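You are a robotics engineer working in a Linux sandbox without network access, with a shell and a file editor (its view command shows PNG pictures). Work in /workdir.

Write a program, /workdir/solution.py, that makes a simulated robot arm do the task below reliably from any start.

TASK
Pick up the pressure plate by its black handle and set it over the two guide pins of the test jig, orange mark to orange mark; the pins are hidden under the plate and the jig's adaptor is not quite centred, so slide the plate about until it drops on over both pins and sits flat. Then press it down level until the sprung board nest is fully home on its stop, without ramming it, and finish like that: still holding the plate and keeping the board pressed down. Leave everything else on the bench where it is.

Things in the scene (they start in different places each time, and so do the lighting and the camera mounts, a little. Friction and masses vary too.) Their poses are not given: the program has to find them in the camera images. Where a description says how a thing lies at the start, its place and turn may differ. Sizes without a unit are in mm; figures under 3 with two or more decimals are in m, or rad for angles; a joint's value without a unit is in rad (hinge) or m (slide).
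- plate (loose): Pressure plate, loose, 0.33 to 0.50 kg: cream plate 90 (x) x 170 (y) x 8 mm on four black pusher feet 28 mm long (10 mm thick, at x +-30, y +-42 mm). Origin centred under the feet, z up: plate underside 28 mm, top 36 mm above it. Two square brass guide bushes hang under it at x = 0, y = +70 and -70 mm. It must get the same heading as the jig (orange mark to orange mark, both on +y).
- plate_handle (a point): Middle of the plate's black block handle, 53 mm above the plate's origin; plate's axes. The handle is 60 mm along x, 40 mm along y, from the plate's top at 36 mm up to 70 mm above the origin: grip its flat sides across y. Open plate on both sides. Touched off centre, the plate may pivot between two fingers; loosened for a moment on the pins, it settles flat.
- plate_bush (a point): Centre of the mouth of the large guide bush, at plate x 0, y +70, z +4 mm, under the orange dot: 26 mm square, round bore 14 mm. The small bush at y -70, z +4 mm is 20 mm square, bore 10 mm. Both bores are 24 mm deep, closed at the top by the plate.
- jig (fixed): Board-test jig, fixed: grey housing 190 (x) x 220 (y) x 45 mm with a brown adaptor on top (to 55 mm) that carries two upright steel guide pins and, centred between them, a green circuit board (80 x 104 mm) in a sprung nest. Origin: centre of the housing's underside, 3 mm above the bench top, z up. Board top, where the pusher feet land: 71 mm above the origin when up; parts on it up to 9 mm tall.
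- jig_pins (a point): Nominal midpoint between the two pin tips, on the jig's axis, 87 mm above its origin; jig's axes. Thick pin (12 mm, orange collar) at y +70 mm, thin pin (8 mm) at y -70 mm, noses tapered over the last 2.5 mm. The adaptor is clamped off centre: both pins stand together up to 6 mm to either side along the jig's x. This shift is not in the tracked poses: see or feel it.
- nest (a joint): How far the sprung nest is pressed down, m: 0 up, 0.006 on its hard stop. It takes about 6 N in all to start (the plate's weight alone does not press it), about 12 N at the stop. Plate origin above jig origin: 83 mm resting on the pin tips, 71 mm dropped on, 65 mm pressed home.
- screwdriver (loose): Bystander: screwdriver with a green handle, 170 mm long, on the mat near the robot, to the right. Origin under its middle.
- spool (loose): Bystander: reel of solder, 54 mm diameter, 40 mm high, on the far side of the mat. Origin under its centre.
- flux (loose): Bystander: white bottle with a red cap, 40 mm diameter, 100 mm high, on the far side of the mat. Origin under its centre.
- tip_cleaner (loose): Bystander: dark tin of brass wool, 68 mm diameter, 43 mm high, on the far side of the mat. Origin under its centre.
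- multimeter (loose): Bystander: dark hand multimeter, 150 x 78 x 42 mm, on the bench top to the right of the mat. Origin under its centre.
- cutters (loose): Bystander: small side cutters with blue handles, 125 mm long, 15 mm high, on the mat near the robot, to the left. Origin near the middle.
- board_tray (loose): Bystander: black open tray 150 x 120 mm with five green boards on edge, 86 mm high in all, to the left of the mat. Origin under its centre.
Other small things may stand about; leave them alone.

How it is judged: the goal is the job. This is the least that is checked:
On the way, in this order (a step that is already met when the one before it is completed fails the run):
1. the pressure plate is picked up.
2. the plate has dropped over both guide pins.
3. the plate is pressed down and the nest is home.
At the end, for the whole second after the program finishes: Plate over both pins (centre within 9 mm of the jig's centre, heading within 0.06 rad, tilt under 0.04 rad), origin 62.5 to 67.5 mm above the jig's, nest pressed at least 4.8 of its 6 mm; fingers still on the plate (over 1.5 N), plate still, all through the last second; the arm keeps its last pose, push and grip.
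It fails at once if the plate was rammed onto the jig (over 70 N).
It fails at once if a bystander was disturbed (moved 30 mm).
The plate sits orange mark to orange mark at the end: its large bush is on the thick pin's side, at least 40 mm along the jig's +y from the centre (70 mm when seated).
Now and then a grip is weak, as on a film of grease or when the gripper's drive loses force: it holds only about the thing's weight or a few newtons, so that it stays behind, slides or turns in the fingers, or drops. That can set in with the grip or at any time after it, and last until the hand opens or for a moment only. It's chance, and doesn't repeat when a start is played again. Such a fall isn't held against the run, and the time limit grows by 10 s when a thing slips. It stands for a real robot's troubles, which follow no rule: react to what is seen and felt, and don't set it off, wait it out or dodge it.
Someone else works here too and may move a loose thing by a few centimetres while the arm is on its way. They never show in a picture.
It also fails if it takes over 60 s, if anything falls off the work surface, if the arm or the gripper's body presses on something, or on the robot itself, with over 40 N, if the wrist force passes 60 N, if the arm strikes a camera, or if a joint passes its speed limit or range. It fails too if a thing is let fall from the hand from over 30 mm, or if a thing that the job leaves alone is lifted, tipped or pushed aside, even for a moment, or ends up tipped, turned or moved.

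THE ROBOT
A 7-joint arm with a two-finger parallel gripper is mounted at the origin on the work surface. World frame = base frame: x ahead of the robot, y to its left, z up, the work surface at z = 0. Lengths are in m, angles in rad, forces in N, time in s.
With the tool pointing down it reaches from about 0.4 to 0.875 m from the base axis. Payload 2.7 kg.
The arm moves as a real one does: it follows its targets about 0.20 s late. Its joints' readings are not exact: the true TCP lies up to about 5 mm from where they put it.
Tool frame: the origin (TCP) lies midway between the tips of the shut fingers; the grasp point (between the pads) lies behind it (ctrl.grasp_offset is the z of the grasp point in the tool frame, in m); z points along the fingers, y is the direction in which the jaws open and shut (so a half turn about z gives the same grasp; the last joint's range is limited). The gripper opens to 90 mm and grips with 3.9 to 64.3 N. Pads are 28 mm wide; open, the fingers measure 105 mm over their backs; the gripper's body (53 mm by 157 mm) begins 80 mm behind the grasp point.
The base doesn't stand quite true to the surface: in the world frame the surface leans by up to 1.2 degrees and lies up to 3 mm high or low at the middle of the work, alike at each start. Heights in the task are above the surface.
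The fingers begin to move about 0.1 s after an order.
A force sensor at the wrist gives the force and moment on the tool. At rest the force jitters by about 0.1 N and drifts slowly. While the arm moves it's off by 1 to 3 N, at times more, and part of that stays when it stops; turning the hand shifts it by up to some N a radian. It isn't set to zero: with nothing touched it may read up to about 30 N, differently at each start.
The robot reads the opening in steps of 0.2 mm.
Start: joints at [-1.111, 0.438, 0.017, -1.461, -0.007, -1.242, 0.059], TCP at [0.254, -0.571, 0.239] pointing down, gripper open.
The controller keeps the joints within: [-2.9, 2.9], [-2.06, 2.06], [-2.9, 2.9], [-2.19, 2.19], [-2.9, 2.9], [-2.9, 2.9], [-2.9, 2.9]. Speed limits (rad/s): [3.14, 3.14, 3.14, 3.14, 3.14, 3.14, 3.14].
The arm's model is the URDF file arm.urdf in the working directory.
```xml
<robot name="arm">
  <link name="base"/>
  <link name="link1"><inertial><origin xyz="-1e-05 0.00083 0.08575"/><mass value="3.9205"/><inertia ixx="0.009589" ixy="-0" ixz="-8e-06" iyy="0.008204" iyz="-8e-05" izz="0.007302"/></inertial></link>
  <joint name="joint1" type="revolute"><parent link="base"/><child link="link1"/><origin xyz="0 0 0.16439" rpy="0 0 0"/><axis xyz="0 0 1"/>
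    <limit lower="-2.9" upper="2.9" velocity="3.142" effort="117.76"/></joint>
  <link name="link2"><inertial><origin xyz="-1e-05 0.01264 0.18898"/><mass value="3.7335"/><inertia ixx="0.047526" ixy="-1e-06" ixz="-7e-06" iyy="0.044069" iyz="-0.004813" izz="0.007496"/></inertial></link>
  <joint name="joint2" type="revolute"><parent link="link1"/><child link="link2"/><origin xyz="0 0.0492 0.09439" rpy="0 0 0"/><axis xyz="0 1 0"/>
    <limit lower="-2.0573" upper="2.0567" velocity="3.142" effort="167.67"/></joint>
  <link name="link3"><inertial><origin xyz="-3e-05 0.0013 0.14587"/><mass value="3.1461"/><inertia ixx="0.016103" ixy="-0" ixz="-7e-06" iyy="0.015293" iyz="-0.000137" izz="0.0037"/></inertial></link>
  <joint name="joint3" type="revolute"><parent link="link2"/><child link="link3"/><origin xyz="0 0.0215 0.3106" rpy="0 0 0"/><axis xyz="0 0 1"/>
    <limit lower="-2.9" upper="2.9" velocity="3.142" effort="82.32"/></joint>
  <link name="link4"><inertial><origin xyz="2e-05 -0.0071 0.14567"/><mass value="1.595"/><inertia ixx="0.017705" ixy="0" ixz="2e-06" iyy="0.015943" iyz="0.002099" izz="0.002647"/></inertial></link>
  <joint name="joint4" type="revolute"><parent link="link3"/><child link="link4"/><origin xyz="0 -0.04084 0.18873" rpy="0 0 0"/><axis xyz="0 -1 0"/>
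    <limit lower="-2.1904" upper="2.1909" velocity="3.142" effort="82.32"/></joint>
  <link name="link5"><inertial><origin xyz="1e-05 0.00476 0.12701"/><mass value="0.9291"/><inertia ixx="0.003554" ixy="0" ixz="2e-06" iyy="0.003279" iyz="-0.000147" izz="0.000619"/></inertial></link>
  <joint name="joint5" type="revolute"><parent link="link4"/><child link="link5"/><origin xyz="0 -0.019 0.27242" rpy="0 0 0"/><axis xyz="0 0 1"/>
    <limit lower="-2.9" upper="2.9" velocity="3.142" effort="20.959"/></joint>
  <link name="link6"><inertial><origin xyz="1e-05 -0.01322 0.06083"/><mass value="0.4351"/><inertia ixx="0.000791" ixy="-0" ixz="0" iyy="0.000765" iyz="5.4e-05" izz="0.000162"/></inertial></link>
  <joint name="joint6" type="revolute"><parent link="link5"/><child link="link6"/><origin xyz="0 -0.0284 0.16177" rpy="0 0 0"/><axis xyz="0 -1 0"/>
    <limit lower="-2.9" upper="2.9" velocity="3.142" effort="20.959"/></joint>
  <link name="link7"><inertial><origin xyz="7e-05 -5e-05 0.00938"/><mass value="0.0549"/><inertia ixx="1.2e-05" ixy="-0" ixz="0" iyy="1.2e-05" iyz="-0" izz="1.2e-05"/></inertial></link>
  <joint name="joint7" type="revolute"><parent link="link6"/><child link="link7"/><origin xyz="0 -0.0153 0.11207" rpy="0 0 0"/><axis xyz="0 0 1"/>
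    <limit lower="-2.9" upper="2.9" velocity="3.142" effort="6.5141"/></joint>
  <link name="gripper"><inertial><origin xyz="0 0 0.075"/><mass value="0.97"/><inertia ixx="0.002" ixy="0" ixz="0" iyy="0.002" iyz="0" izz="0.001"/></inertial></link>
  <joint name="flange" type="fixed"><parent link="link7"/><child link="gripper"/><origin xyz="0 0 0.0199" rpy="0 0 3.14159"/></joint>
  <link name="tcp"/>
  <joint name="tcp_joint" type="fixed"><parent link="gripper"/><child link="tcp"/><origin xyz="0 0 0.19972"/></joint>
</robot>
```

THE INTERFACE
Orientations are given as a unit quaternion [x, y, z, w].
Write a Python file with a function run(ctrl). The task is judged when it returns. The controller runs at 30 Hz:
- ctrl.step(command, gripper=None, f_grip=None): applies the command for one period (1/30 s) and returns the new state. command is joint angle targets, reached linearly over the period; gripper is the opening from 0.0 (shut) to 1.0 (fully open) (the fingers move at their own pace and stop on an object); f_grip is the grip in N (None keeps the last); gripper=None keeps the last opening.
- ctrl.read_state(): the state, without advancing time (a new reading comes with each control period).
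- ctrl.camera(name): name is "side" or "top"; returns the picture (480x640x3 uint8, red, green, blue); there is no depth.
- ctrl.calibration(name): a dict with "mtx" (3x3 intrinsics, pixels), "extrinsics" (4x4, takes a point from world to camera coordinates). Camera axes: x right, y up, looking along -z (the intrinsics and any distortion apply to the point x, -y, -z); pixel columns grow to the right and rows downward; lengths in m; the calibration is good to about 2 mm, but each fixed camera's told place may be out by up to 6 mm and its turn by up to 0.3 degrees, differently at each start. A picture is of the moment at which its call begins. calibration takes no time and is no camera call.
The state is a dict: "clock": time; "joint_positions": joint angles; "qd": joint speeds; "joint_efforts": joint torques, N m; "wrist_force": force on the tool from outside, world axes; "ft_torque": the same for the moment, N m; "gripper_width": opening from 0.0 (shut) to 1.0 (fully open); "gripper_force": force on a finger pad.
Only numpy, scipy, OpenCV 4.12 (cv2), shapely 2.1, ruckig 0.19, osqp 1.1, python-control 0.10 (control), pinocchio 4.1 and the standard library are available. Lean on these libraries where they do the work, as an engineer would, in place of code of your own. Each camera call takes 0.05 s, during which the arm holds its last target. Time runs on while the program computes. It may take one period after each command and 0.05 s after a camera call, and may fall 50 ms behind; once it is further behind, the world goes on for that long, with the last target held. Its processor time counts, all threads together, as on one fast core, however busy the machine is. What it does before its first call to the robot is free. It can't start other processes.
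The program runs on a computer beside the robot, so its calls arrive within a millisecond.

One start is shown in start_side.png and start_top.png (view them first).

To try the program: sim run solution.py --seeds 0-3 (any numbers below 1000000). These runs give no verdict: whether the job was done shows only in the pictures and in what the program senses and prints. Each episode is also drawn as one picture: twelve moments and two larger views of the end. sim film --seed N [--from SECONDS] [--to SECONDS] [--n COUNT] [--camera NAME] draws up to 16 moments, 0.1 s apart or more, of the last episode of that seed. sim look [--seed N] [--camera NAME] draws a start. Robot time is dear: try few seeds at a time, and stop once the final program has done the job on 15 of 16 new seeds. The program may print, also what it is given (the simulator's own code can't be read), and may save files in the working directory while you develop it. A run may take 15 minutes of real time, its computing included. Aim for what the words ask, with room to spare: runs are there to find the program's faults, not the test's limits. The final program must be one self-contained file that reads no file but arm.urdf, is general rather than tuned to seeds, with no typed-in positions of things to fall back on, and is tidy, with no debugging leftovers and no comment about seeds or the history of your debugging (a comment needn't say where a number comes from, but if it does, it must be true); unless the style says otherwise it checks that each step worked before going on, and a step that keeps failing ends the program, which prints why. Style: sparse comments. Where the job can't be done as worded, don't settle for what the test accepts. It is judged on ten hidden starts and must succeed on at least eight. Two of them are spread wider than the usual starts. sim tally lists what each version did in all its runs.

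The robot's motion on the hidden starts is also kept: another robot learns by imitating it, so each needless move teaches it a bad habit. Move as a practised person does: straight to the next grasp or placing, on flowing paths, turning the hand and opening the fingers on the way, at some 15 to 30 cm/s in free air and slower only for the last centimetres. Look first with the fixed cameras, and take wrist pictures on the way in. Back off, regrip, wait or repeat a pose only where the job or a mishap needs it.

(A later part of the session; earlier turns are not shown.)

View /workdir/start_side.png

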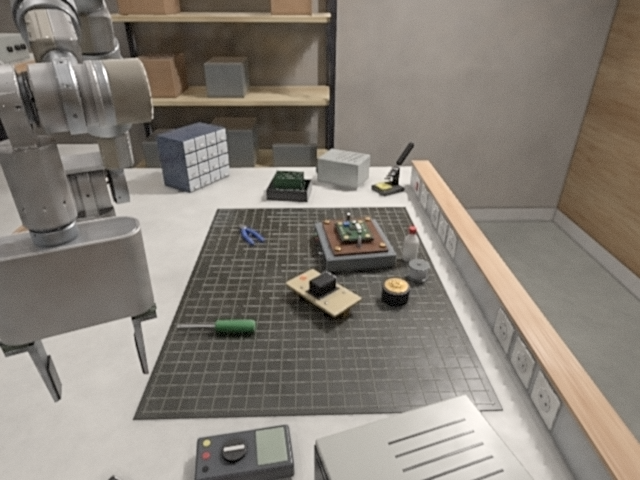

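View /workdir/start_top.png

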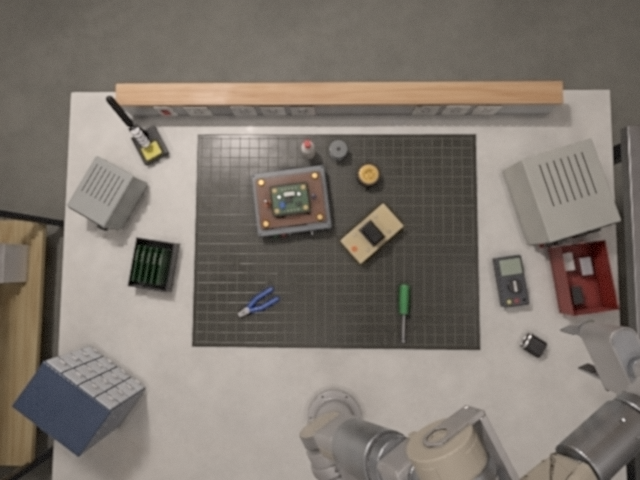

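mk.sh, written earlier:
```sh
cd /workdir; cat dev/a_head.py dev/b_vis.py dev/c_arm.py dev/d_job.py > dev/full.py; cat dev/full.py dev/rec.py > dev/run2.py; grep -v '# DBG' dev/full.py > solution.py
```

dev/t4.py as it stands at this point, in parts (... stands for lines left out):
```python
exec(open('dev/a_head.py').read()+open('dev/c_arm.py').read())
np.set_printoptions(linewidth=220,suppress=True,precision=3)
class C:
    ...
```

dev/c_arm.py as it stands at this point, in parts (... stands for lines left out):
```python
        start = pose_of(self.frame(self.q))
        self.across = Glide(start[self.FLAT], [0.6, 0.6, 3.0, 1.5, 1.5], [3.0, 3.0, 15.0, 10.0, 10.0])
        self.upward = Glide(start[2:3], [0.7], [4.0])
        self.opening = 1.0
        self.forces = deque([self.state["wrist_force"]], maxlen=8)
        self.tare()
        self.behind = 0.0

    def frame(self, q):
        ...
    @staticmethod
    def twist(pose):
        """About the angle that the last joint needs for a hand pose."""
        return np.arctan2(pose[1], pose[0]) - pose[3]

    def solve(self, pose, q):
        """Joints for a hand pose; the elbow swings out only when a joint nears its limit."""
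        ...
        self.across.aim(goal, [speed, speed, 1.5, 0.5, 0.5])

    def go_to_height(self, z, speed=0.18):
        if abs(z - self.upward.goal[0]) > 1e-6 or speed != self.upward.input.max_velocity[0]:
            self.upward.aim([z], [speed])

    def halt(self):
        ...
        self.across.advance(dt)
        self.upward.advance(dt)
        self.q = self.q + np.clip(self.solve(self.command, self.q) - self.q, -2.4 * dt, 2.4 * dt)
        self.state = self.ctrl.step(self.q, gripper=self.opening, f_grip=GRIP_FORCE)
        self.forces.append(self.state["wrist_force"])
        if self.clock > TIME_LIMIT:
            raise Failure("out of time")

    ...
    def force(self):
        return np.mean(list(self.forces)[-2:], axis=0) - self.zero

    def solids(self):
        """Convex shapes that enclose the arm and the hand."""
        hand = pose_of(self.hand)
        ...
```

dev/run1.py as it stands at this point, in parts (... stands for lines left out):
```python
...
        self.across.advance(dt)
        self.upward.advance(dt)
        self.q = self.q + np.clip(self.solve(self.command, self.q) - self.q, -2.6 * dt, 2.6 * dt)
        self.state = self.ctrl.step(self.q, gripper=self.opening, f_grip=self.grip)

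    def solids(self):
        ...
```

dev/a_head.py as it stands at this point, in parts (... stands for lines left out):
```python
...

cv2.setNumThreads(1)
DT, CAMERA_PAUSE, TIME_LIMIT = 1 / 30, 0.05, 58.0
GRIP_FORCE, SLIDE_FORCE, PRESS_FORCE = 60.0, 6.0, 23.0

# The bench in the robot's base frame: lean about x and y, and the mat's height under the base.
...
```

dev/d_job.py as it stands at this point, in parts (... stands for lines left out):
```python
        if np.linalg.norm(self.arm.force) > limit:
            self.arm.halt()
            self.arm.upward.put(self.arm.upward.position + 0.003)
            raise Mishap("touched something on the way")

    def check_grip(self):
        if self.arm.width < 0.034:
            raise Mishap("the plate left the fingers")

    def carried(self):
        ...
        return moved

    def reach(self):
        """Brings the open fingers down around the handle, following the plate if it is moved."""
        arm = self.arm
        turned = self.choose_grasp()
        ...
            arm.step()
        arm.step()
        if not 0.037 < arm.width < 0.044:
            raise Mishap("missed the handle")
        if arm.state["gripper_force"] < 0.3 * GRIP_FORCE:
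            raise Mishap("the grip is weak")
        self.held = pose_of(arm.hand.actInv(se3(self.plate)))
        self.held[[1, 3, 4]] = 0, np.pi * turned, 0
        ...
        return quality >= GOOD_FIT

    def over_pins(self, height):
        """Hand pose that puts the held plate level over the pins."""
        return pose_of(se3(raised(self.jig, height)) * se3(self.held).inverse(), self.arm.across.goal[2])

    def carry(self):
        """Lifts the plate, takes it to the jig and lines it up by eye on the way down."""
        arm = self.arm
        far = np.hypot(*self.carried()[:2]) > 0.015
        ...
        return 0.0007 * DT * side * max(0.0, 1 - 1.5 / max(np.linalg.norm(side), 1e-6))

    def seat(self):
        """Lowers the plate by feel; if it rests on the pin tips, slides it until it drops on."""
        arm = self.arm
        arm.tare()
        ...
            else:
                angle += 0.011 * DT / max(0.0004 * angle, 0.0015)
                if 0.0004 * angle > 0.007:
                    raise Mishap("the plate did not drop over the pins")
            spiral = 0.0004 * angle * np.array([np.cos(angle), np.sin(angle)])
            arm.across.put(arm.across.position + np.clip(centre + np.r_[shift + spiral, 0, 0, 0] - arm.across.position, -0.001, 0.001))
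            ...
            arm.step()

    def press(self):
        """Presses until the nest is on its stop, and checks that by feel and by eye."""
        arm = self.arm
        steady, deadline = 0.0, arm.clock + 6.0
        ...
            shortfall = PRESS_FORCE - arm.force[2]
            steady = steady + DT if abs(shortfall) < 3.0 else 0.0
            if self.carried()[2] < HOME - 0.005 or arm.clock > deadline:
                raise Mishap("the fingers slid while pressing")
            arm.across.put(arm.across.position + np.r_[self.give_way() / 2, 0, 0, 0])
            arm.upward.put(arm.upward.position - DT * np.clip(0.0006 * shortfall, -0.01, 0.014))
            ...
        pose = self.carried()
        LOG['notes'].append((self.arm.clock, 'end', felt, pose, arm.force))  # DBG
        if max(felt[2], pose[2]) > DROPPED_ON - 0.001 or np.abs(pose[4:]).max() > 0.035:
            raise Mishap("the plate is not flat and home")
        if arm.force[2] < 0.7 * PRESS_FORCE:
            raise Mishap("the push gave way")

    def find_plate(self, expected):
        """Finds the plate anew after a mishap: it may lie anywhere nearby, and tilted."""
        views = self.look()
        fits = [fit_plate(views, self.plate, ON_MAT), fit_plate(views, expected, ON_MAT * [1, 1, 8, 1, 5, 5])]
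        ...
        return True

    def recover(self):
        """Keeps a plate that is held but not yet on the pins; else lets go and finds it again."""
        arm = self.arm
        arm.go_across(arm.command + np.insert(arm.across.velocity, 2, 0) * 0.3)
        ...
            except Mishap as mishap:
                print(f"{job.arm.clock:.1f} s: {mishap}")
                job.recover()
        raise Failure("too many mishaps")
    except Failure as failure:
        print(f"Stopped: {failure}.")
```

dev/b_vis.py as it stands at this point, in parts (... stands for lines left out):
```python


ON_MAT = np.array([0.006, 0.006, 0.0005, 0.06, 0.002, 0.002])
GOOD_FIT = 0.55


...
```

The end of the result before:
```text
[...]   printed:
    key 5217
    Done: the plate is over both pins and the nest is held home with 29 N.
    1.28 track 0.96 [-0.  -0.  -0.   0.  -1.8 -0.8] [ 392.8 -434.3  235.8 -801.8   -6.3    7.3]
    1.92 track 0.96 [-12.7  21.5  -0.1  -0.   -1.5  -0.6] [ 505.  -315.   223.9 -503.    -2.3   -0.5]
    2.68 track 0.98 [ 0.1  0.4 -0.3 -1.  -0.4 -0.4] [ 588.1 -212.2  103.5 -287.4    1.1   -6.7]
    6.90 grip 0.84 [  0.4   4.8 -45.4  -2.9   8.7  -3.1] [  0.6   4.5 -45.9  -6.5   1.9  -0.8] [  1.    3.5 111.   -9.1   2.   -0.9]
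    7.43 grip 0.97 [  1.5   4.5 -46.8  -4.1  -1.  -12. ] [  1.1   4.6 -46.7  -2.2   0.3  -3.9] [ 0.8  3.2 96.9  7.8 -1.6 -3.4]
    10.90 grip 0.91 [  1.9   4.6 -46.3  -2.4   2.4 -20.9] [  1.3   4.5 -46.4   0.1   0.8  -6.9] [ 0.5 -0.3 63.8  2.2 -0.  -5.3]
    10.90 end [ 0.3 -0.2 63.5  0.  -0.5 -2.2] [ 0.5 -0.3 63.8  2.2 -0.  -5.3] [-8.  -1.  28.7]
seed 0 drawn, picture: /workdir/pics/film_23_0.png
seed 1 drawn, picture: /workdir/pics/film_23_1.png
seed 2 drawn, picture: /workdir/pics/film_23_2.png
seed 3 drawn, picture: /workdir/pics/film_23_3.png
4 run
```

```bash
cd /workdir; python dev/plot.py 1672 5217
```

View /workdir/z0.png

View /workdir/pics/film_23_1.png

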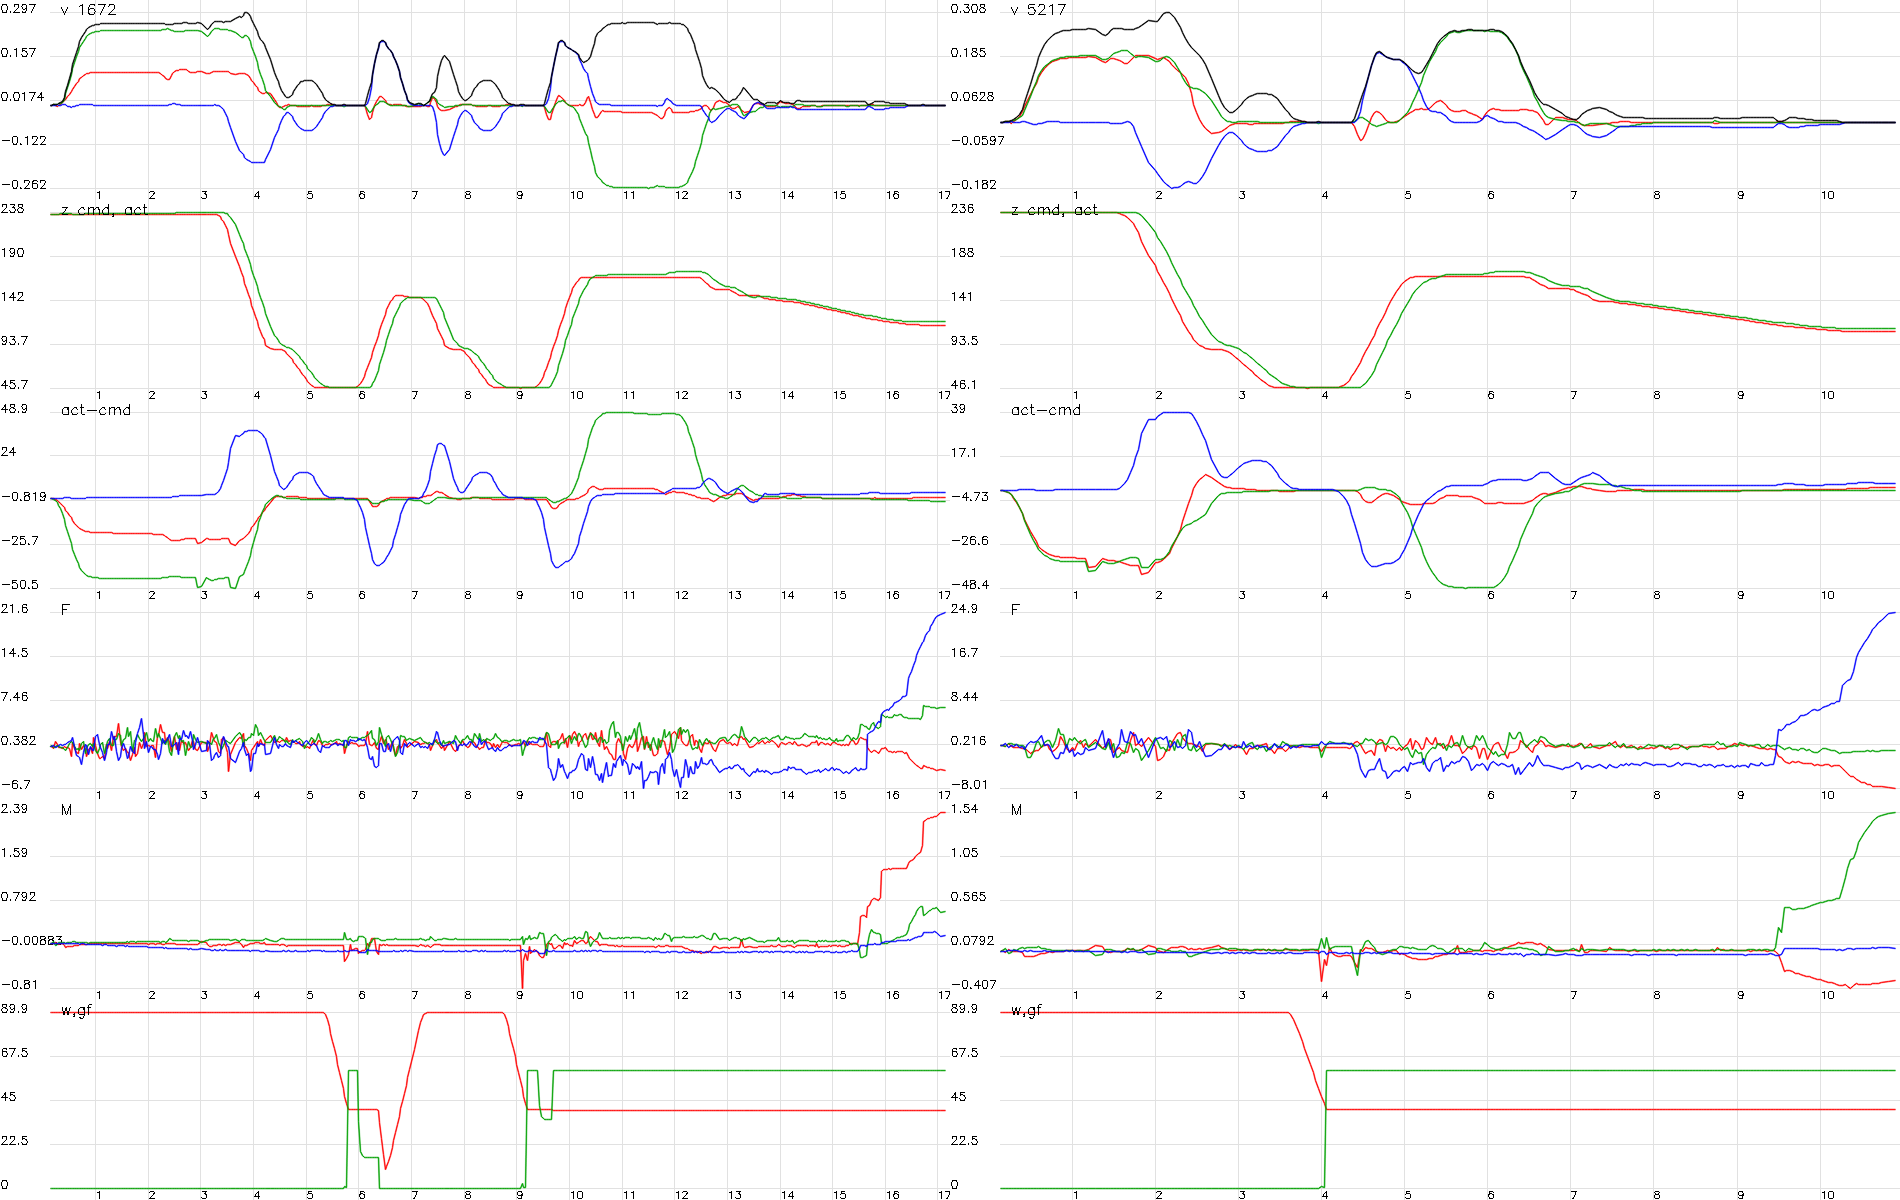

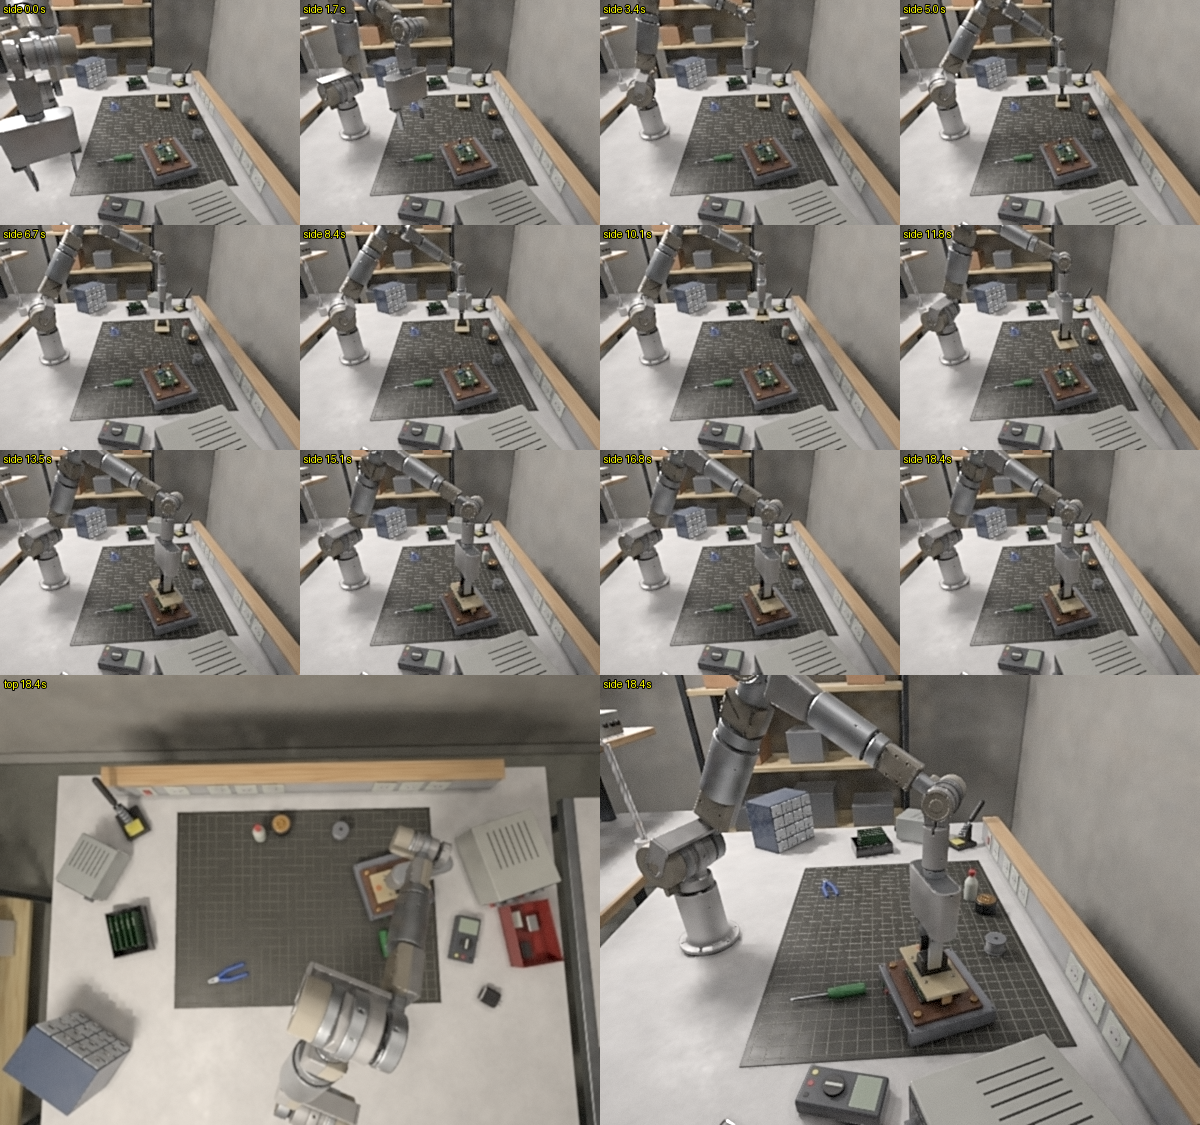

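```bash
cd /workdir; python - <<'E'
s=open('dev/c_arm.py').read()
s=s.replace('''        self.opening = 1.0
        self.forces = deque([self.state["wrist_force"]], maxlen=8)
        self.tare()
''','''        self.opening, self.grip = 1.0, GRIP_FORCE
        self.loads = deque(maxlen=8)
        self.feel()
        self.tare()
''')
s=s.replace("f_grip=GRIP_FORCE","f_grip=self.grip").replace('''        self.forces.append(self.state["wrist_force"])\n''',"        self.feel()\n")
i=s.index("    def halt");j=s.index("    def step")
s=s[:i]+'''    def put(self, pose):
        self.across.put(pose[self.FLAT])
        self.upward.put(pose[2:3])

    def halt(self):
        self.put(pose_of(self.hand, self.command[3]))

    def brake(self):
        self.across.aim(self.across.position + 0.35 * self.across.velocity, self.across.input.max_velocity or [0.1] * 5)
        self.upward.put([self.hand.translation[2] + 0.1 * max(self.upward.velocity[0], 0)])

'''+s[j:]
i=s.index("    def tare");j=s.index("    def solids")
s=s[:i]+'''    def feel(self):
        self.loads.append(np.r_[self.state["wrist_force"], self.state["ft_torque"]])

    def tare(self):
        self.zero = np.mean(self.loads, axis=0)

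    @property
    def load(self):
        return np.mean(list(self.loads)[-2:], axis=0) - self.zero

    @property
    def force(self):
        return self.load[:3]

    def moment_about(self, point):
        flange = self.hand.act(np.array([0, 0, self.LENGTH]))
        return self.load[3:] - np.cross(point - flange, self.force)

'''+s[j:]
s=s.replace("    FLAT =","    LENGTH = 0.200\n    FLAT =")
s=s.replace('''        self.across.aim(self.across.position + 0.35 * self.across.velocity, self.across.input.max_velocity or [0.1] * 5)
''','''        self.go_across(self.command + 0.35 * np.insert(self.across.velocity, 2, 0))
''')
s=s.replace('''        return np.arctan2(pose[1], pose[0]) - pose[3]
''','''        return np.arctan2(pose[1], pose[0]) + 0.06 - pose[3]

    def unwound(self, pose):
        """The same pose with the yaw at which the last joint is within half a turn of its middle."""
        twist = self.twist(pose)
        return pose + np.eye(6)[3] * (twist - wrap(twist))
''')
s=s.replace('''        if abs(z - self.upward.goal[0]) > 1e-6 or speed != self.upward.input.max_velocity[0]:
            self.upward.aim([z], [speed])''','''        self.upward.aim([z], [speed])''')
open('dev/c_arm.py','w').write(s)
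s=open('dev/a_head.py').read()
s=s.replace("60.0, 6.0, 23.0","60.0, 6.0, 21.0")
open('dev/a_head.py','w').write(s)
E
cat > dev/d_job.py <<'E'

# Heights of the fingertips above the plate's origin.
GRASP, ABOVE_HANDLE = 0.046, 0.088
# Height of the plate's feet that clears the pins and the bystanders.
CARRY = 0.120
FIRM = np.array([0.005, 0.005, 0.002, 0.004, 0.002, 0.003])
SHIFTED = np.array([0.006, 0.005, 0.008, 0.010, 0.003, 0.10])
FALLEN = np.array([0.008, 0.008, 0.012, 0.10, 0.20, 0.25])


def level(pose):
    return np.r_[pose[:4], 0, 0]


def around(pose, distance):
    return np.repeat(pose[:2], 2) + distance * np.array([-1, 1, -1, 1])


def raised(pose, height):
    return np.r_[place(pose, np.array([0, 0, height])), pose[3:]]


def search_near(views, pose, distance, height):
    rough = search_plate(views, around(pose, distance), height)
    rough[3] = pose[3] + wrap(2 * (rough[3] - pose[3])) / 2
    return rough


def beyond(vector, dead_band):
    return vector - np.clip(vector, -dead_band, dead_band)


class Job:
    def __init__(self, ctrl):
        self.cameras = {name: Camera(ctrl.calibration(name)) for name in ("top", "side")}
        self.arm = Arm(ctrl, MODEL)
        views = [View(camera, ctrl.camera(name)) for name, camera in self.cameras.items()]
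        self.jig, self.plate = map(level, survey(views))
        # The plate's pose in the hand: as last seen, and as it was when gripped.
        self.held = self.gripped = None

    def look(self, in_hand=False):
        views = []
        for name, camera in self.cameras.items():
            view = View(camera, self.arm.picture(name), self.arm.solids())
            views.append(view.relative_to(self.arm.hand) if in_hand else view)
        return views

    def tick(self, force_limit=np.inf):
        arm = self.arm
        arm.step()
        if self.held is not None and arm.width < 0.034:
            raise Mishap("the plate left the fingers")
        if np.linalg.norm(arm.force) > force_limit:
            arm.halt()
            arm.go_to_height(arm.command[2] + 0.004 * np.sign(arm.force[2]))
            self.wait(0.3)
            raise Mishap("touched something on the way")

    def wait(self, seconds):
        for _ in range(round(seconds / DT)):
            self.arm.step()

    def grip_is_weak(self):
        return self.arm.state["gripper_force"] < 0.7 * GRIP_FORCE

    def on_jig(self, frame):
        return pose_of(se3(self.jig).actInv(frame))

    def carried(self):
        return self.on_jig(self.arm.hand * se3(self.held))

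    def is_seated(self, plate):
        offset = self.on_jig(se3(plate))
        return np.hypot(*offset[:2]) < 0.005 and offset[2] < ON_PINS - 0.006 and abs(offset[3]) < 0.06

    def hand_over(self, plate, turned):
        return self.arm.unwound(half_turn(plate) if turned else plate)

    def over_pins(self, height):
        """Hand pose that puts the held plate level over the pins."""
        return pose_of(se3(raised(self.jig, height)) * se3(self.held).inverse(), self.arm.across.goal[2])

    def choose_grasp(self):
        """Which way round to grip: the least turning that keeps the joints in range at both ends."""
        def cost(turned):
            pick, put = (self.hand_over(pose, turned) for pose in (self.plate, self.jig))
            twists = np.array([self.arm.twist(pick), self.arm.twist(put)])
            strain = np.maximum(twists - 2.6, 0) + 1.5 * np.maximum(-twists - 2.6, 0)
            return abs(pick[3] - self.arm.command[3]) + abs(put[3] - pick[3]) + 30 * strain.sum()
        return min((False, True), key=cost)

    def plate_has_moved(self):
        views = self.look()
        pose, quality = fit_plate(views, self.plate, ON_MAT, reaches=())
        if quality < SURE_FIT:
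            found = fit_plate(views, search_near(views, self.plate, 0.075, self.plate[2]), ON_MAT)
            pose, quality = max((pose, quality), found, key=lambda fit: fit[1])
        change = pose - self.plate
        moved = quality >= GOOD_FIT and (np.hypot(*change[:2]) > 0.006 or abs(change[3]) > 0.05)
        LOG['notes'].append((self.arm.clock, 'track', quality, change, pose_of(self.arm.hand)))  # DBG
        if moved:
            self.plate = pose
        return moved

    def reach(self):
        """Brings the open fingers down around the handle, following the plate if it is moved."""
        arm = self.arm
        arm.opening = 1.0
        turned = self.choose_grasp()
        hand = self.hand_over(self.plate, turned)
        gate = raised(hand, ABOVE_HANDLE)
        near = np.linalg.norm((gate - arm.command)[:2]) < 0.04 and abs(gate[3] - arm.command[3]) < 0.6
        clear = gate[2] if near else max(gate[2], CARRY)
        arm.go_to_height(max(clear, arm.command[2]))
        while arm.command[2] < clear - 0.008:
            self.tick(14)
        arm.go_across(gate)
        next_look, entering = arm.clock, False
        while not entering or arm.hand.translation[2] > raised(hand, GRASP + 0.016)[2]:
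            if entering or (arm.across.left < 0.3 and arm.command[2] < gate[2] + 0.030):
                goal = raised(hand, GRASP)
                if not entering:
                    arm.go_across(goal)
                arm.go_to_height(goal[2], 0.08)
                entering = True
            elif arm.across.left < 1.0:
                arm.go_to_height(gate[2])
            if arm.clock > next_look and arm.across.left < 1.1 and arm.hand.translation[2] > gate[2] + 0.006:
                next_look = arm.clock + 0.35
                if self.plate_has_moved():
                    if entering:
                        arm.brake()
                    hand = pose_of(se3(self.hand_over(self.plate, turned)), hand[3])
                    gate, entering = raised(hand, ABOVE_HANDLE), False
                    arm.go_across(gate)
            self.tick(14)

    def astride(self):
        offset = pose_of(self.arm.hand.actInv(se3(self.plate)))
        square = abs(wrap(2 * offset[3])) < 0.2 and np.abs(offset[4:]).max() < 0.06
        return square and np.abs(offset[:2]).max() < 0.014 and -offset[2] < HANDLE_TOP + 0.005

    def grasp(self):
        arm = self.arm
        if self.astride():
            arm.go_to_height(raised(self.plate, GRASP)[2], 0.06)
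            while arm.upward.left > 0.1:
                self.tick(14)
        else:
            self.reach()
        # A plate on the jig cannot slide to the middle of the jaws, so the hand must give way.
        pinned = self.plate[2] > 0.04
        arm.opening, arm.grip = 0.0, 15.0 if pinned else GRIP_FORCE
        deadline = arm.clock + (2.5 if pinned else 1.0)
        while (arm.width > 0.043 or self.grip_is_weak()) and arm.width > 0.034 and arm.clock < deadline:
            if pinned and arm.across.left == 0:
                arm.across.put(arm.across.position + self.give_way()[arm.FLAT])
            if arm.width < 0.042:
                arm.grip = GRIP_FORCE
            self.tick(30)
        arm.step()
        if not 0.037 < arm.width < 0.043:
            raise Mishap("missed the handle")
        if self.grip_is_weak():
            raise Mishap("the grip is weak")
        self.held = pose_of(arm.hand.actInv(se3(self.plate)))
        self.held[3:5] = np.pi * round(self.held[3] / np.pi), 0
        self.gripped = self.held.copy()

    def measure_grip(self, felt_height=None):
        """Updates the plate's pose in the hand by eye, given its height above the jig if that is felt."""
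        views = self.look(in_hand=True)
        seen, quality = fit_plate(views, self.held, SHIFTED)
        self.arm.step()
        guess, spread = np.r_[seen[:2], self.gripped[2:]], FIRM.copy()
        if quality < GOOD_FIT or abs(seen[2] - guess[2]) > 0.006 or abs(seen[5] - guess[5]) > 0.05:
            guess[[2, 5]], spread = seen[[2, 5]], SHIFTED.copy()
        if felt_height is not None:
            guess[2], spread[2] = self.held[2] + felt_height - self.carried()[2], 0.0005
        pose, quality = fit_plate(views, guess, spread, reaches=(6 if quality < GOOD_FIT else 2.5,))
        if quality >= GOOD_FIT:
            self.held = pose
        LOG['notes'].append((self.arm.clock, 'grip', quality, seen, pose, self.carried()))  # DBG
        return views

    def carry(self):
        """Lifts the plate, takes it to the jig and lines it up by eye on the way down."""
        arm = self.arm
        start, offset = arm.hand.translation[2], self.carried()
        if np.hypot(*offset[:2]) < 0.015 and np.abs(offset[3:]).max() < 0.1:
            top, turn_off = self.over_pins(ON_PINS + 0.020)[2], 0.005
        else:
            top = max(self.over_pins(CARRY)[2], start + 0.030)
            turn_off = max(0.005, min(0.050, 0.4 * (top - start)) - 0.2 * np.abs(offset[4:]).max())
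        arm.go_to_height(top)
        while top - arm.command[2] > turn_off:
            self.tick(25)
            if self.grip_is_weak() and arm.hand.translation[2] < start + 0.002 and offset[2] < 0.005:
                arm.put(np.r_[arm.command[:2], start, arm.command[3:]])
                self.held = None
                self.wait(0.25)
                raise Mishap("the grip is weak")
        arm.go_across(arm.unwound(self.over_pins(CARRY)))
        while arm.across.left > 0.15:
            self.tick(20)
        arm.go_to_height(self.over_pins(ON_PINS + 0.012)[2], 0.03)
        for _ in range(7):
            self.tick(20)
        for speed, descent_left in ((0.035, 0.45), (0.025, 0.15)):
            views = self.measure_grip()
            if orange_vote(views, self.held) < -0.06:
                self.held, self.gripped = half_turn(self.held), half_turn(self.gripped)
                raise Mishap("the orange dot is at the wrong end")
            goal = self.over_pins(ON_PINS + 0.004)
            arm.go_across(goal, 0.05)
            arm.go_to_height(goal[2], speed if arm.across.left < 0.7 else speed / 2)
            while arm.across.left > 0.2 or arm.upward.left > descent_left:
                self.tick(20)

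    def give_way(self):
        """Sideways step that eases the side load."""
        return np.r_[0.0007 * DT * beyond(self.arm.force[:2], 1.5), np.zeros(4)]

    def seat(self):
        """Lowers the plate by feel; if it rests on the pin tips, slides it until it drops on."""
        arm = self.arm
        arm.tare()
        # Keeping the target this far below the hand gives a slow descent, then a light push.
        lead = most = 0.0028
        centre, angle, looked = np.insert(arm.across.goal, 2, 0), 0.0, False
        lowest, sank_at = self.carried()[2], arm.clock
        deadline = arm.clock + 14
        while self.carried()[2] > ON_PINS - 0.006:
            push, height = arm.force[2], self.carried()[2]
            lead = np.clip(lead + 0.0005 * DT * (SLIDE_FORCE - push), -most, most)
            resting = arm.clock > sank_at + 0.5
            if height < lowest - 0.0007 or push < 0.25 * SLIDE_FORCE:
                if resting:
                    centre[:2] += arm.hand.translation[:2] - arm.command[:2]
                lowest, sank_at = height, max(sank_at, arm.clock)
            elif resting and not looked:
                self.measure_grip(felt_height=ON_PINS)
                centre, looked, sank_at = self.over_pins(ON_PINS), True, arm.clock + 0.3
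            elif resting:
                angle += 0.010 * DT / max(0.0004 * angle, 0.0015)
            if arm.clock < sank_at + 0.5 and arm.clock >= sank_at:
                centre += self.give_way()
            if 0.0004 * angle > 0.007 or arm.clock > deadline:
                raise Mishap("the plate did not drop over the pins")
            goal = centre + 0.0004 * angle * np.array([np.cos(angle), np.sin(angle), 0, 0, 0, 0])
            pose = arm.command + np.clip(goal - arm.command, -0.0008, 0.0008)
            pose[2] = arm.hand.translation[2] - lead
            arm.put(pose)
            self.tick(35)

    def levelling(self):
        """Small turn of the plate that spreads the push over all four feet."""
        plate = self.arm.hand * se3(self.held)
        moment = plate.rotation.T @ self.arm.moment_about(plate.translation)
        push = max(self.arm.force[2], 8.0)
        off_centre = moment[:2] / push / [0.042, 0.030]
        return np.r_[np.zeros(4), DT * np.array([0.02, 0.05]) * np.clip(beyond(off_centre, 0.4), -0.6, 0.6)]

    def press(self):
        """Presses until the nest is on its stop, and checks that by feel and by eye."""
        arm, held = self.arm, se3(self.held)
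        steady, deadline = 0.0, arm.clock + 6.0
        while steady < 0.2:
            shortfall = PRESS_FORCE - arm.force[2]
            steady = steady + DT if abs(shortfall) < 4.0 else 0.0
            if self.carried()[2] < HOME - 0.006 or arm.clock > deadline:
                raise Mishap("the fingers slid while pressing")
            plate = pose_of(se3(arm.command) * held) + self.give_way() + self.levelling()
            plate[2] -= DT * np.clip(0.0007 * shortfall, -0.010, 0.014)
            arm.put(pose_of(se3(plate) * held.inverse(), arm.command[3]))
            self.tick(45)
        felt = self.carried()
        self.gripped[5] += np.cos(self.held[3]) ** 2 * -felt[5]
        self.measure_grip()
        seen = self.carried()
        LOG['notes'].append((self.arm.clock, 'end', felt, seen, arm.force, self.levelling()[4:] / DT * 1e3))  # DBG
        if min(felt[2], seen[2]) > HOME + 0.004 or seen[2] > DROPPED_ON + 0.002 or np.abs(seen[4:]).max() > 0.045:
            raise Mishap("the plate is not flat and home")
        if arm.force[2] < 0.75 * PRESS_FORCE or self.grip_is_weak():
            raise Mishap("the grip gave way while pressing")

    def find_plate(self, expected):
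        """Finds the plate anew after a mishap: it may lie anywhere nearby, and tilted."""
        views = self.look()
        fits = [fit_plate(views, pose, ON_MAT) for pose in (self.plate, raised(self.jig, DROPPED_ON))]
        if max(quality for _, quality in fits) < SURE_FIT:
            fits.append(fit_plate(views, search_near(views, expected, 0.18, 0.0), ON_MAT))
        if max(quality for _, quality in fits) < SURE_FIT:
            for height in (0.01, 0.035, 0.06, 0.08):
                fits.append(fit_plate(views, search_near(views, expected, 0.15, height), FALLEN, reaches=(10, 7, 4)))
        pose, quality = max(fits, key=lambda fit: fit[1])
        LOG['notes'].append((self.arm.clock, 'find', quality, pose, orange_vote(views, pose)))  # DBG
        if quality >= GOOD_FIT:
            self.plate = half_turn(pose) if orange_vote(views, pose) < -0.02 else pose
        return quality >= GOOD_FIT

    def step_aside(self):
        """Takes the arm out of the top camera's way."""
        arm = self.arm
        aside = level(arm.command)
        aside[1] -= np.copysign(0.25, aside[1])
        aside[3] += arm.twist(aside) - arm.twist(arm.command)
        arm.go_to_height(0.24)
        while arm.command[2] < 0.18:
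            self.tick(20)
        arm.go_across(aside)
        while arm.across.left > 0:
            self.tick(20)

    def recover(self):
        """Keeps a plate that is held but not yet on the pins; else lets go and finds it again."""
        arm = self.arm
        expected = self.plate if self.held is None else pose_of(arm.hand * se3(self.held))
        arm.brake()
        if self.held is not None and arm.width > 0.034:
            self.measure_grip()
            if not self.is_seated(pose_of(arm.hand * se3(self.held))):
                return
            arm.go_to_height(arm.hand.translation[2] + DROPPED_ON - max(self.carried()[2], HOME), 0.03)
            self.wait(0.4)
        self.held, arm.opening = None, 0.75 if 0.034 < arm.width < 0.043 else 1.0
        self.wait(0.3 if arm.opening < 1 else 0.5)
        found = self.find_plate(expected)
        arm.tare()
        if not found:
            self.step_aside()
            if not self.find_plate(expected):
                raise Failure("the plate is not to be seen lying handle up")

    def attempt(self):
        seated = self.held is None and self.is_seated(self.plate)
        if self.held is None:
            self.grasp()
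        if not seated:
            self.carry()
            self.seat()
        self.press()


MODEL = pin.buildModelFromUrdf("arm.urdf")


def run(ctrl):
    try:
        job = Job(ctrl)
        LOG['job'] = job.jig, job.plate  # DBG
        for tries in range(7):
            try:
                if tries:
                    job.recover()
                job.attempt()
                print(f"Done: the plate is over both pins and held home with {job.arm.force[2]:.0f} N.")
                return
            except Mishap as mishap:
                print(f"{job.arm.clock:.1f} s: {mishap}.")
        raise Failure("too many mishaps")
    except Failure as failure:
        print(f"Stopped: {failure}.")
E
sed -i 's/^GOOD_FIT = 0.55/GOOD_FIT, SURE_FIT = 0.55, 0.72/' dev/b_vis.py; sed -i '/self.gripped\[5\] += /d' dev/d_job.py; sh dev/mk.sh; sim run dev/run2.py --seeds 10-15 | cut -c1-220
```

```text
seed 10: ran (12.07 s)
  peaks (forces smoothed over 0.04 s; joint_speed as a share of its limit): {'wrist_N': 18.97, 'joint_speed': 0.32}
  printed:
    key 3688
    Done: the plate is over both pins and held home with 21 N.
    1.28 track 0.96 [ 0.1  0.   0.  -0.4 -0.5 -0. ] [ 385.5 -430.1  235.8 -266.4   -4.     5.7]
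    1.65 track 0.96 [ 0.1  0.   0.1  0.  -0.6  0.2] [ 447.  -359.6  234.8  212.4   -4.5    1.5]
    2.02 track 0.96 [ 0.   0.  -0.   0.  -0.6 -0. ] [ 509.3 -290.5  197.   656.2  -11.5   -3.7]
    2.38 track 0.85 [ 0.   0.1 -0.2  1.2  0.1 -0.4] [ 541.7 -256.1  132.   836.3   -9.8   -3.2]
    2.75 track 0.87 [-0.1  0.1 -0.1  0.8  0.2 -0.3] [ 541.3 -254.6   90.5  845.    -2.4   -0.7]
    7.07 grip 0.82 [ -4.4   3.4 -46.9  -6.5  -0.6 -37.3] [ -6.1   3.4 -46.6  -2.2   0.3  -0.8] [ -7.2   1.1 116.5  -2.4   0.3   1.5]
    7.57 grip 0.84 [ -6.1   3.6 -46.8  -0.4   0.2  -3.8] [ -6.3   3.5 -46.8  -0.4  -0.1   0.2] [-1.5  2.5 98.8  3.4 -0.3 -0.2]
    10.77 grip 0.95 [ -5.8   3.6 -46.5  -2.9   0.8   7.7] [ -5.7   3.6 -46.5  -1.8   0.3   1.1] [ 1.7 -0.3 63.1 -4.8 -5.5 -6. ]
    10.77 end [ 1.1 -0.3 62.9 -3.2 -4.8 -6.3] [ 1.7 -0.3 63.1 -4.8 -5.5 -6. ] [-5.3  1.6 21.1] [0. 0.]
seed 11: ran (13.0 s)
  peaks (forces smoothed over 0.04 s; joint_speed as a share of its limit): {'wrist_N': 21.87, 'joint_speed': 0.41}
  printed:
    key 8646
    Done: the plate is over both pins and held home with 21 N.
    1.58 track 0.96 [ 0.   0.  -0.1  0.5 -2.3  0.6] [ 420.8 -361.1  235.9 -731.3   -4.7    5.4]
    1.95 track 0.94 [ 0.   0.  -0.1  0.7 -2.2  0.6] [ 476.5 -284.9  235.3 -582.6   -2.     1.4]
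    2.32 track 0.98 [-0.1  0.  -0.1 -0.7 -2.7  0.6] [ 536.1 -213.7  197.  -438.5    1.8  -10.4]
    2.68 track 0.98 [-0.1 -0.  -0.1  1.2 -2.5  0.4] [ 559.7 -182.1  131.9 -376.8    2.8   -9.8]
    3.05 track 0.95 [-0.1 -0.2 -0.1 -0.5 -2.7  0.4] [ 559.3 -181.5   90.8 -377.3    1.2   -2.7]
    7.90 grip 0.86 [   7.8    4.   -51.  3137.     0.5  -15.3] [   8.3    4.   -50.9 3140.6    0.4   -2.2] [ -5.3  -5.4 114.6  -6.2   3.2  -8.8]
    8.40 grip 0.97 [   7.3    3.8  -50.2 3133.9    2.1   -7.8] [   7.6    3.9  -50.2 3138.     0.8   -0.8] [-5.1 -2.8 92.5 -1.7 -2.8  7.2]
    11.70 grip 0.92 [   7.3    3.9  -50.3 3138.3    2.4  -10.3] [   7.7    4.   -50.5 3141.     0.3   -1.2] [-0.5  1.  60.   7.9 -8.  -0.8]
    11.70 end [-0.4  1.2 60.4  4.8 -7.4 -0.4] [-0.5  1.  60.   7.9 -8.  -0.8] [-5.5 -3.6 21.5] [0. 0.]
seed 12: ran (14.5 s)
  peaks (forces smoothed over 0.04 s; joint_speed as a share of its limit): {'wrist_N': 25.66, 'joint_speed': 0.18}
  printed:
    key 4459
    Done: the plate is over both pins and held home with 28 N.
    3.42 track 0.85 [ 0.1  0.1 -0.4 -0.1  0.7 -0.7] [ 535.5  107.9  237.6 -130.7    6.1   -1.8]
    3.78 track 0.93 [ 0.  -1.5  0.1  4.4  0.  -0.6] [572.2 195.6 236.3  -0.6   7.2  -3.9]
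    4.15 track 0.94 [ 0.1 -0.5 -0.3  4.8  0.5 -0.7] [604.8 278.  194.5 124.6   5.5   0.3]
    4.52 track 0.96 [ 0.1 -0.1 -0.4  2.3  0.7 -0.7] [622.9 313.6 130.1 175.6   6.1  -6.3]
    4.88 track 0.95 [ 0.1  0.  -0.5  1.9  0.8 -0.7] [622.9 312.9  88.7 178.6   0.8  -0.6]
    9.53 grip 0.98 [ -1.5   8.9 -45.9  -1.7  -2.2  -4.9] [ -1.7   9.  -45.9  -1.1  -1.   -0. ] [ -2.5   9.3 116.4  -0.7  -0.8   2.4]
    10.07 grip 0.98 [ -1.6   9.  -46.   -1.3  -2.1  -1. ] [ -1.6   9.1 -45.9  -0.9  -0.8   0.4] [ 0.1  1.2 98.3 -1.  -0.  -0. ]
    13.20 grip 0.97 [ -1.7   9.3 -46.2  -0.5  -2.4   0. ] [ -1.7   9.4 -46.1  -0.4  -1.    0.5] [ 0.6 -0.1 65.3  0.1 -0.8 -3.1]
    13.20 end [ 0.6 -0.3 65.5 -0.5 -0.6 -3.1] [ 0.6 -0.1 65.3  0.1 -0.8 -3.1] [-5.5  3.5 28. ] [0. 0.]
seed 13: ran (13.3 s)
  peaks (forces smoothed over 0.04 s; joint_speed as a share of its limit): {'wrist_N': 22.83, 'joint_speed': 0.37}; upsets: ['plate was moved 32 mm at 1.8 s']
  printed:
    key 2726
    Done: the plate is over both pins and held home with 19 N.
    1.52 track 0.93 [ 0.   0.1 -0.1  0.1  0.1  0.3] [ 392.  -365.1  236.  -668.5   -4.9    5.4]
    1.88 track 0.51 [ 0.   0.1  0.2 -1.1  0.3  0.1] [ 443.7 -285.7  234.2 -482.7   -2.5    1.4]
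    2.25 track 0.94 [-17.5 -26.6  -0.2  -0.4   0.    0.5] [ 494.4 -209.2  196.5 -303.3   -0.3  -10.5]
    2.62 track 0.92 [ 0.2  0.1 -0.2  1.5  0.1  0.5] [ 513.2 -178.3  131.5 -225.1    0.6  -10.4]
    2.98 track 0.89 [ 0.1  0.3 -0.2  3.2  0.3  0.1] [ 500.9 -196.9   92.1 -221.3   -0.5   -3.3]
    8.00 grip 0.96 [    0.7    -5.6   -44.9 -3144.4     0.5   -38.9] [    1.9    -5.6   -45.1 -3143.9     0.3    -2.5] [ -3.    3.4 117.4  -8.   -1.    1.3]
    8.53 grip 0.93 [    2.     -5.7   -45.5 -3144.4     2.2     1.2] [    1.9    -5.7   -45.7 -3143.3     0.9    -0.6] [-0.9  2.8 98.6  3.7  0.8  1.3]
    12.00 grip 0.89 [    1.5    -5.6   -45.8 -3141.9     3.5    -8.4] [    1.8    -5.5   -46.  -3141.2     1.1    -1.1] [ 0.4  0.  63.1  1.3 -6.5 -0.8]
    12.00 end [ 0.3  0.2 63.4 -0.8 -6.5 -0.2] [ 0.4  0.  63.1  1.3 -6.5 -0.8] [-1.5  0.  18.8] [0. 0.]
seed 14: ran (12.9 s)
  peaks (forces smoothed over 0.04 s; joint_speed as a share of its limit): {'wrist_N': 21.36, 'joint_speed': 0.17}
  printed:
    key 7139
    Done: the plate is over both pins and held home with 24 N.
    2.75 track 0.94 [-0.   0.1 -0.4  0.   1.  -2.9] [514.4 -69.6 237.2 485.7  -1.8  -6.5]
    3.12 track 0.82 [-0.2 -0.2 -0.3 -0.6  1.  -3.2] [558.2  14.  235.7 762.5  -2.7  -8.4]
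    3.48 track 0.88 [-0.4 -0.8  0.2 10.6  0.6 -2.6] [ 597.7   93.9  193.9 1023.5    1.6   -5.3]
    3.85 track 0.88 [-0.4 -0.1 -0.2 11.3  0.8 -2.3] [ 619.6  127.6  130.8 1128.2   -4.7   -9.7]
    4.22 track 0.88 [-0.3 -0.2 -0.2 11.2  0.8 -2.3] [ 618.9  126.8   89.4 1134.2   -1.    -2.1]
    7.87 grip 0.81 [ -3.7   4.9 -48.3   7.2   4.3   2.4] [ -3.6   4.8 -48.4   4.    1.7   0.4] [ -2.6   3.3 115.4   4.1  -0.4  -0.5]
    8.33 grip 0.88 [ -3.5   5.2 -48.4   7.    6.3  -4.9] [ -3.5   4.9 -48.5   3.    1.9  -0.5] [-0.7 -0.5 98.2 -3.2 -0.2 -1.3]
    11.60 grip 0.88 [ -4.7   5.1 -47.9   7.1   8.4  18.8] [ -3.6   4.8 -48.8   1.8   0.8   2.5] [ 0.8 -0.5 61.5 -0.9 -2.9 -1.4]
    11.60 end [ 0.9 -0.4 61.8  0.3 -1.8 -4.3] [ 0.8 -0.5 61.5 -0.9 -2.9 -1.4] [-4.1  4.  24.3] [0. 0.]
seed 15: ran (17.47 s)
  peaks (forces smoothed over 0.04 s; joint_speed as a share of its limit): {'wrist_N': 35.48, 'joint_speed': 0.4}
  printed:
    key 2569
    11.8 s: the fingers slid while pressing.
    Done: the plate is over both pins and held home with 23 N.
    1.48 track 0.86 [ 0.  -0.  -0.  -1.9  0.3 -2.8] [ 390.6 -462.1  235.9  113.2   -4.4    6.2]
    1.85 track 0.86 [-0.  -0.1 -0.3 -3.8  0.9 -3.7] [ 444.7 -412.3  235.2  662.1   -2.4    5.6]
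    2.22 track 0.88 [-0.  -0.1 -0.2 -2.3  0.6 -3.3] [ 501.1 -371.8  197.6 1149.   -11.5    4.2]
    2.58 track 0.85 [-0.1 -0.3 -0.1 -4.7  0.1 -3. ] [ 521.8 -354.1  132.2 1332.    -9.4    2.7]
    2.95 track 0.88 [-0.3 -0.6 -0.6 -6.4  0.4 -2.6] [ 520.1 -352.8   90.6 1342.3   -2.     0.9]
    7.93 grip 0.56 [  -3.1    3.4  -49.5   -9.6   -0.2 -107.2] [  -2.7    3.5  -49.6  -11.1   -0.3 -115.5] [  -3.6    1.   113.7  -11.7   -1.4 -112.8]
    8.93 grip 0.74 [ -8.    3.8 -49.9   2.6   0.9  -6.6] [ -8.2   3.7 -49.7   2.6   0.9  -0.5] [ -5.5  -0.1  93.8  13.6   1.9 113.3]
    12.00 grip 0.92 [-10.    3.5 -47.3   9.3   1.6  17.2] [ -9.3   3.4 -47.4   4.2   0.6   0.3] [-0.2  0.5 60.8  3.   1.3  4.9]
    12.82 find 0.82 [ 661.3  251.8   69.  -263.3    2.4    0.3] 0.03
    16.17 grip 0.92 [ -9.8   3.5 -48.2   9.8   0.9  17.7] [ -8.8   3.5 -48.2   4.1   0.8  -7. ] [ 0.3  0.2 60.6  2.1 -1.6 -6.3]
    16.17 end [ 0.7 -0.1 63.  -2.  -2.4 -7.4] [ 0.3  0.2 60.6  2.1 -1.6 -6.3] [ 0.  -0.6 22.6] [ 0.  10.8]
seed 10 drawn, picture: /workdir/pics/film_29_10.png
seed 11 drawn, picture: /workdir/pics/film_29_11.png
seed 12 drawn, picture: /workdir/pics/film_29_12.png
seed 13 drawn, picture: /workdir/pics/film_29_13.png
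seed 14 drawn, picture: /workdir/pics/film_29_14.png
seed 15 drawn, picture: /workdir/pics/film_29_15.png
6 run
```

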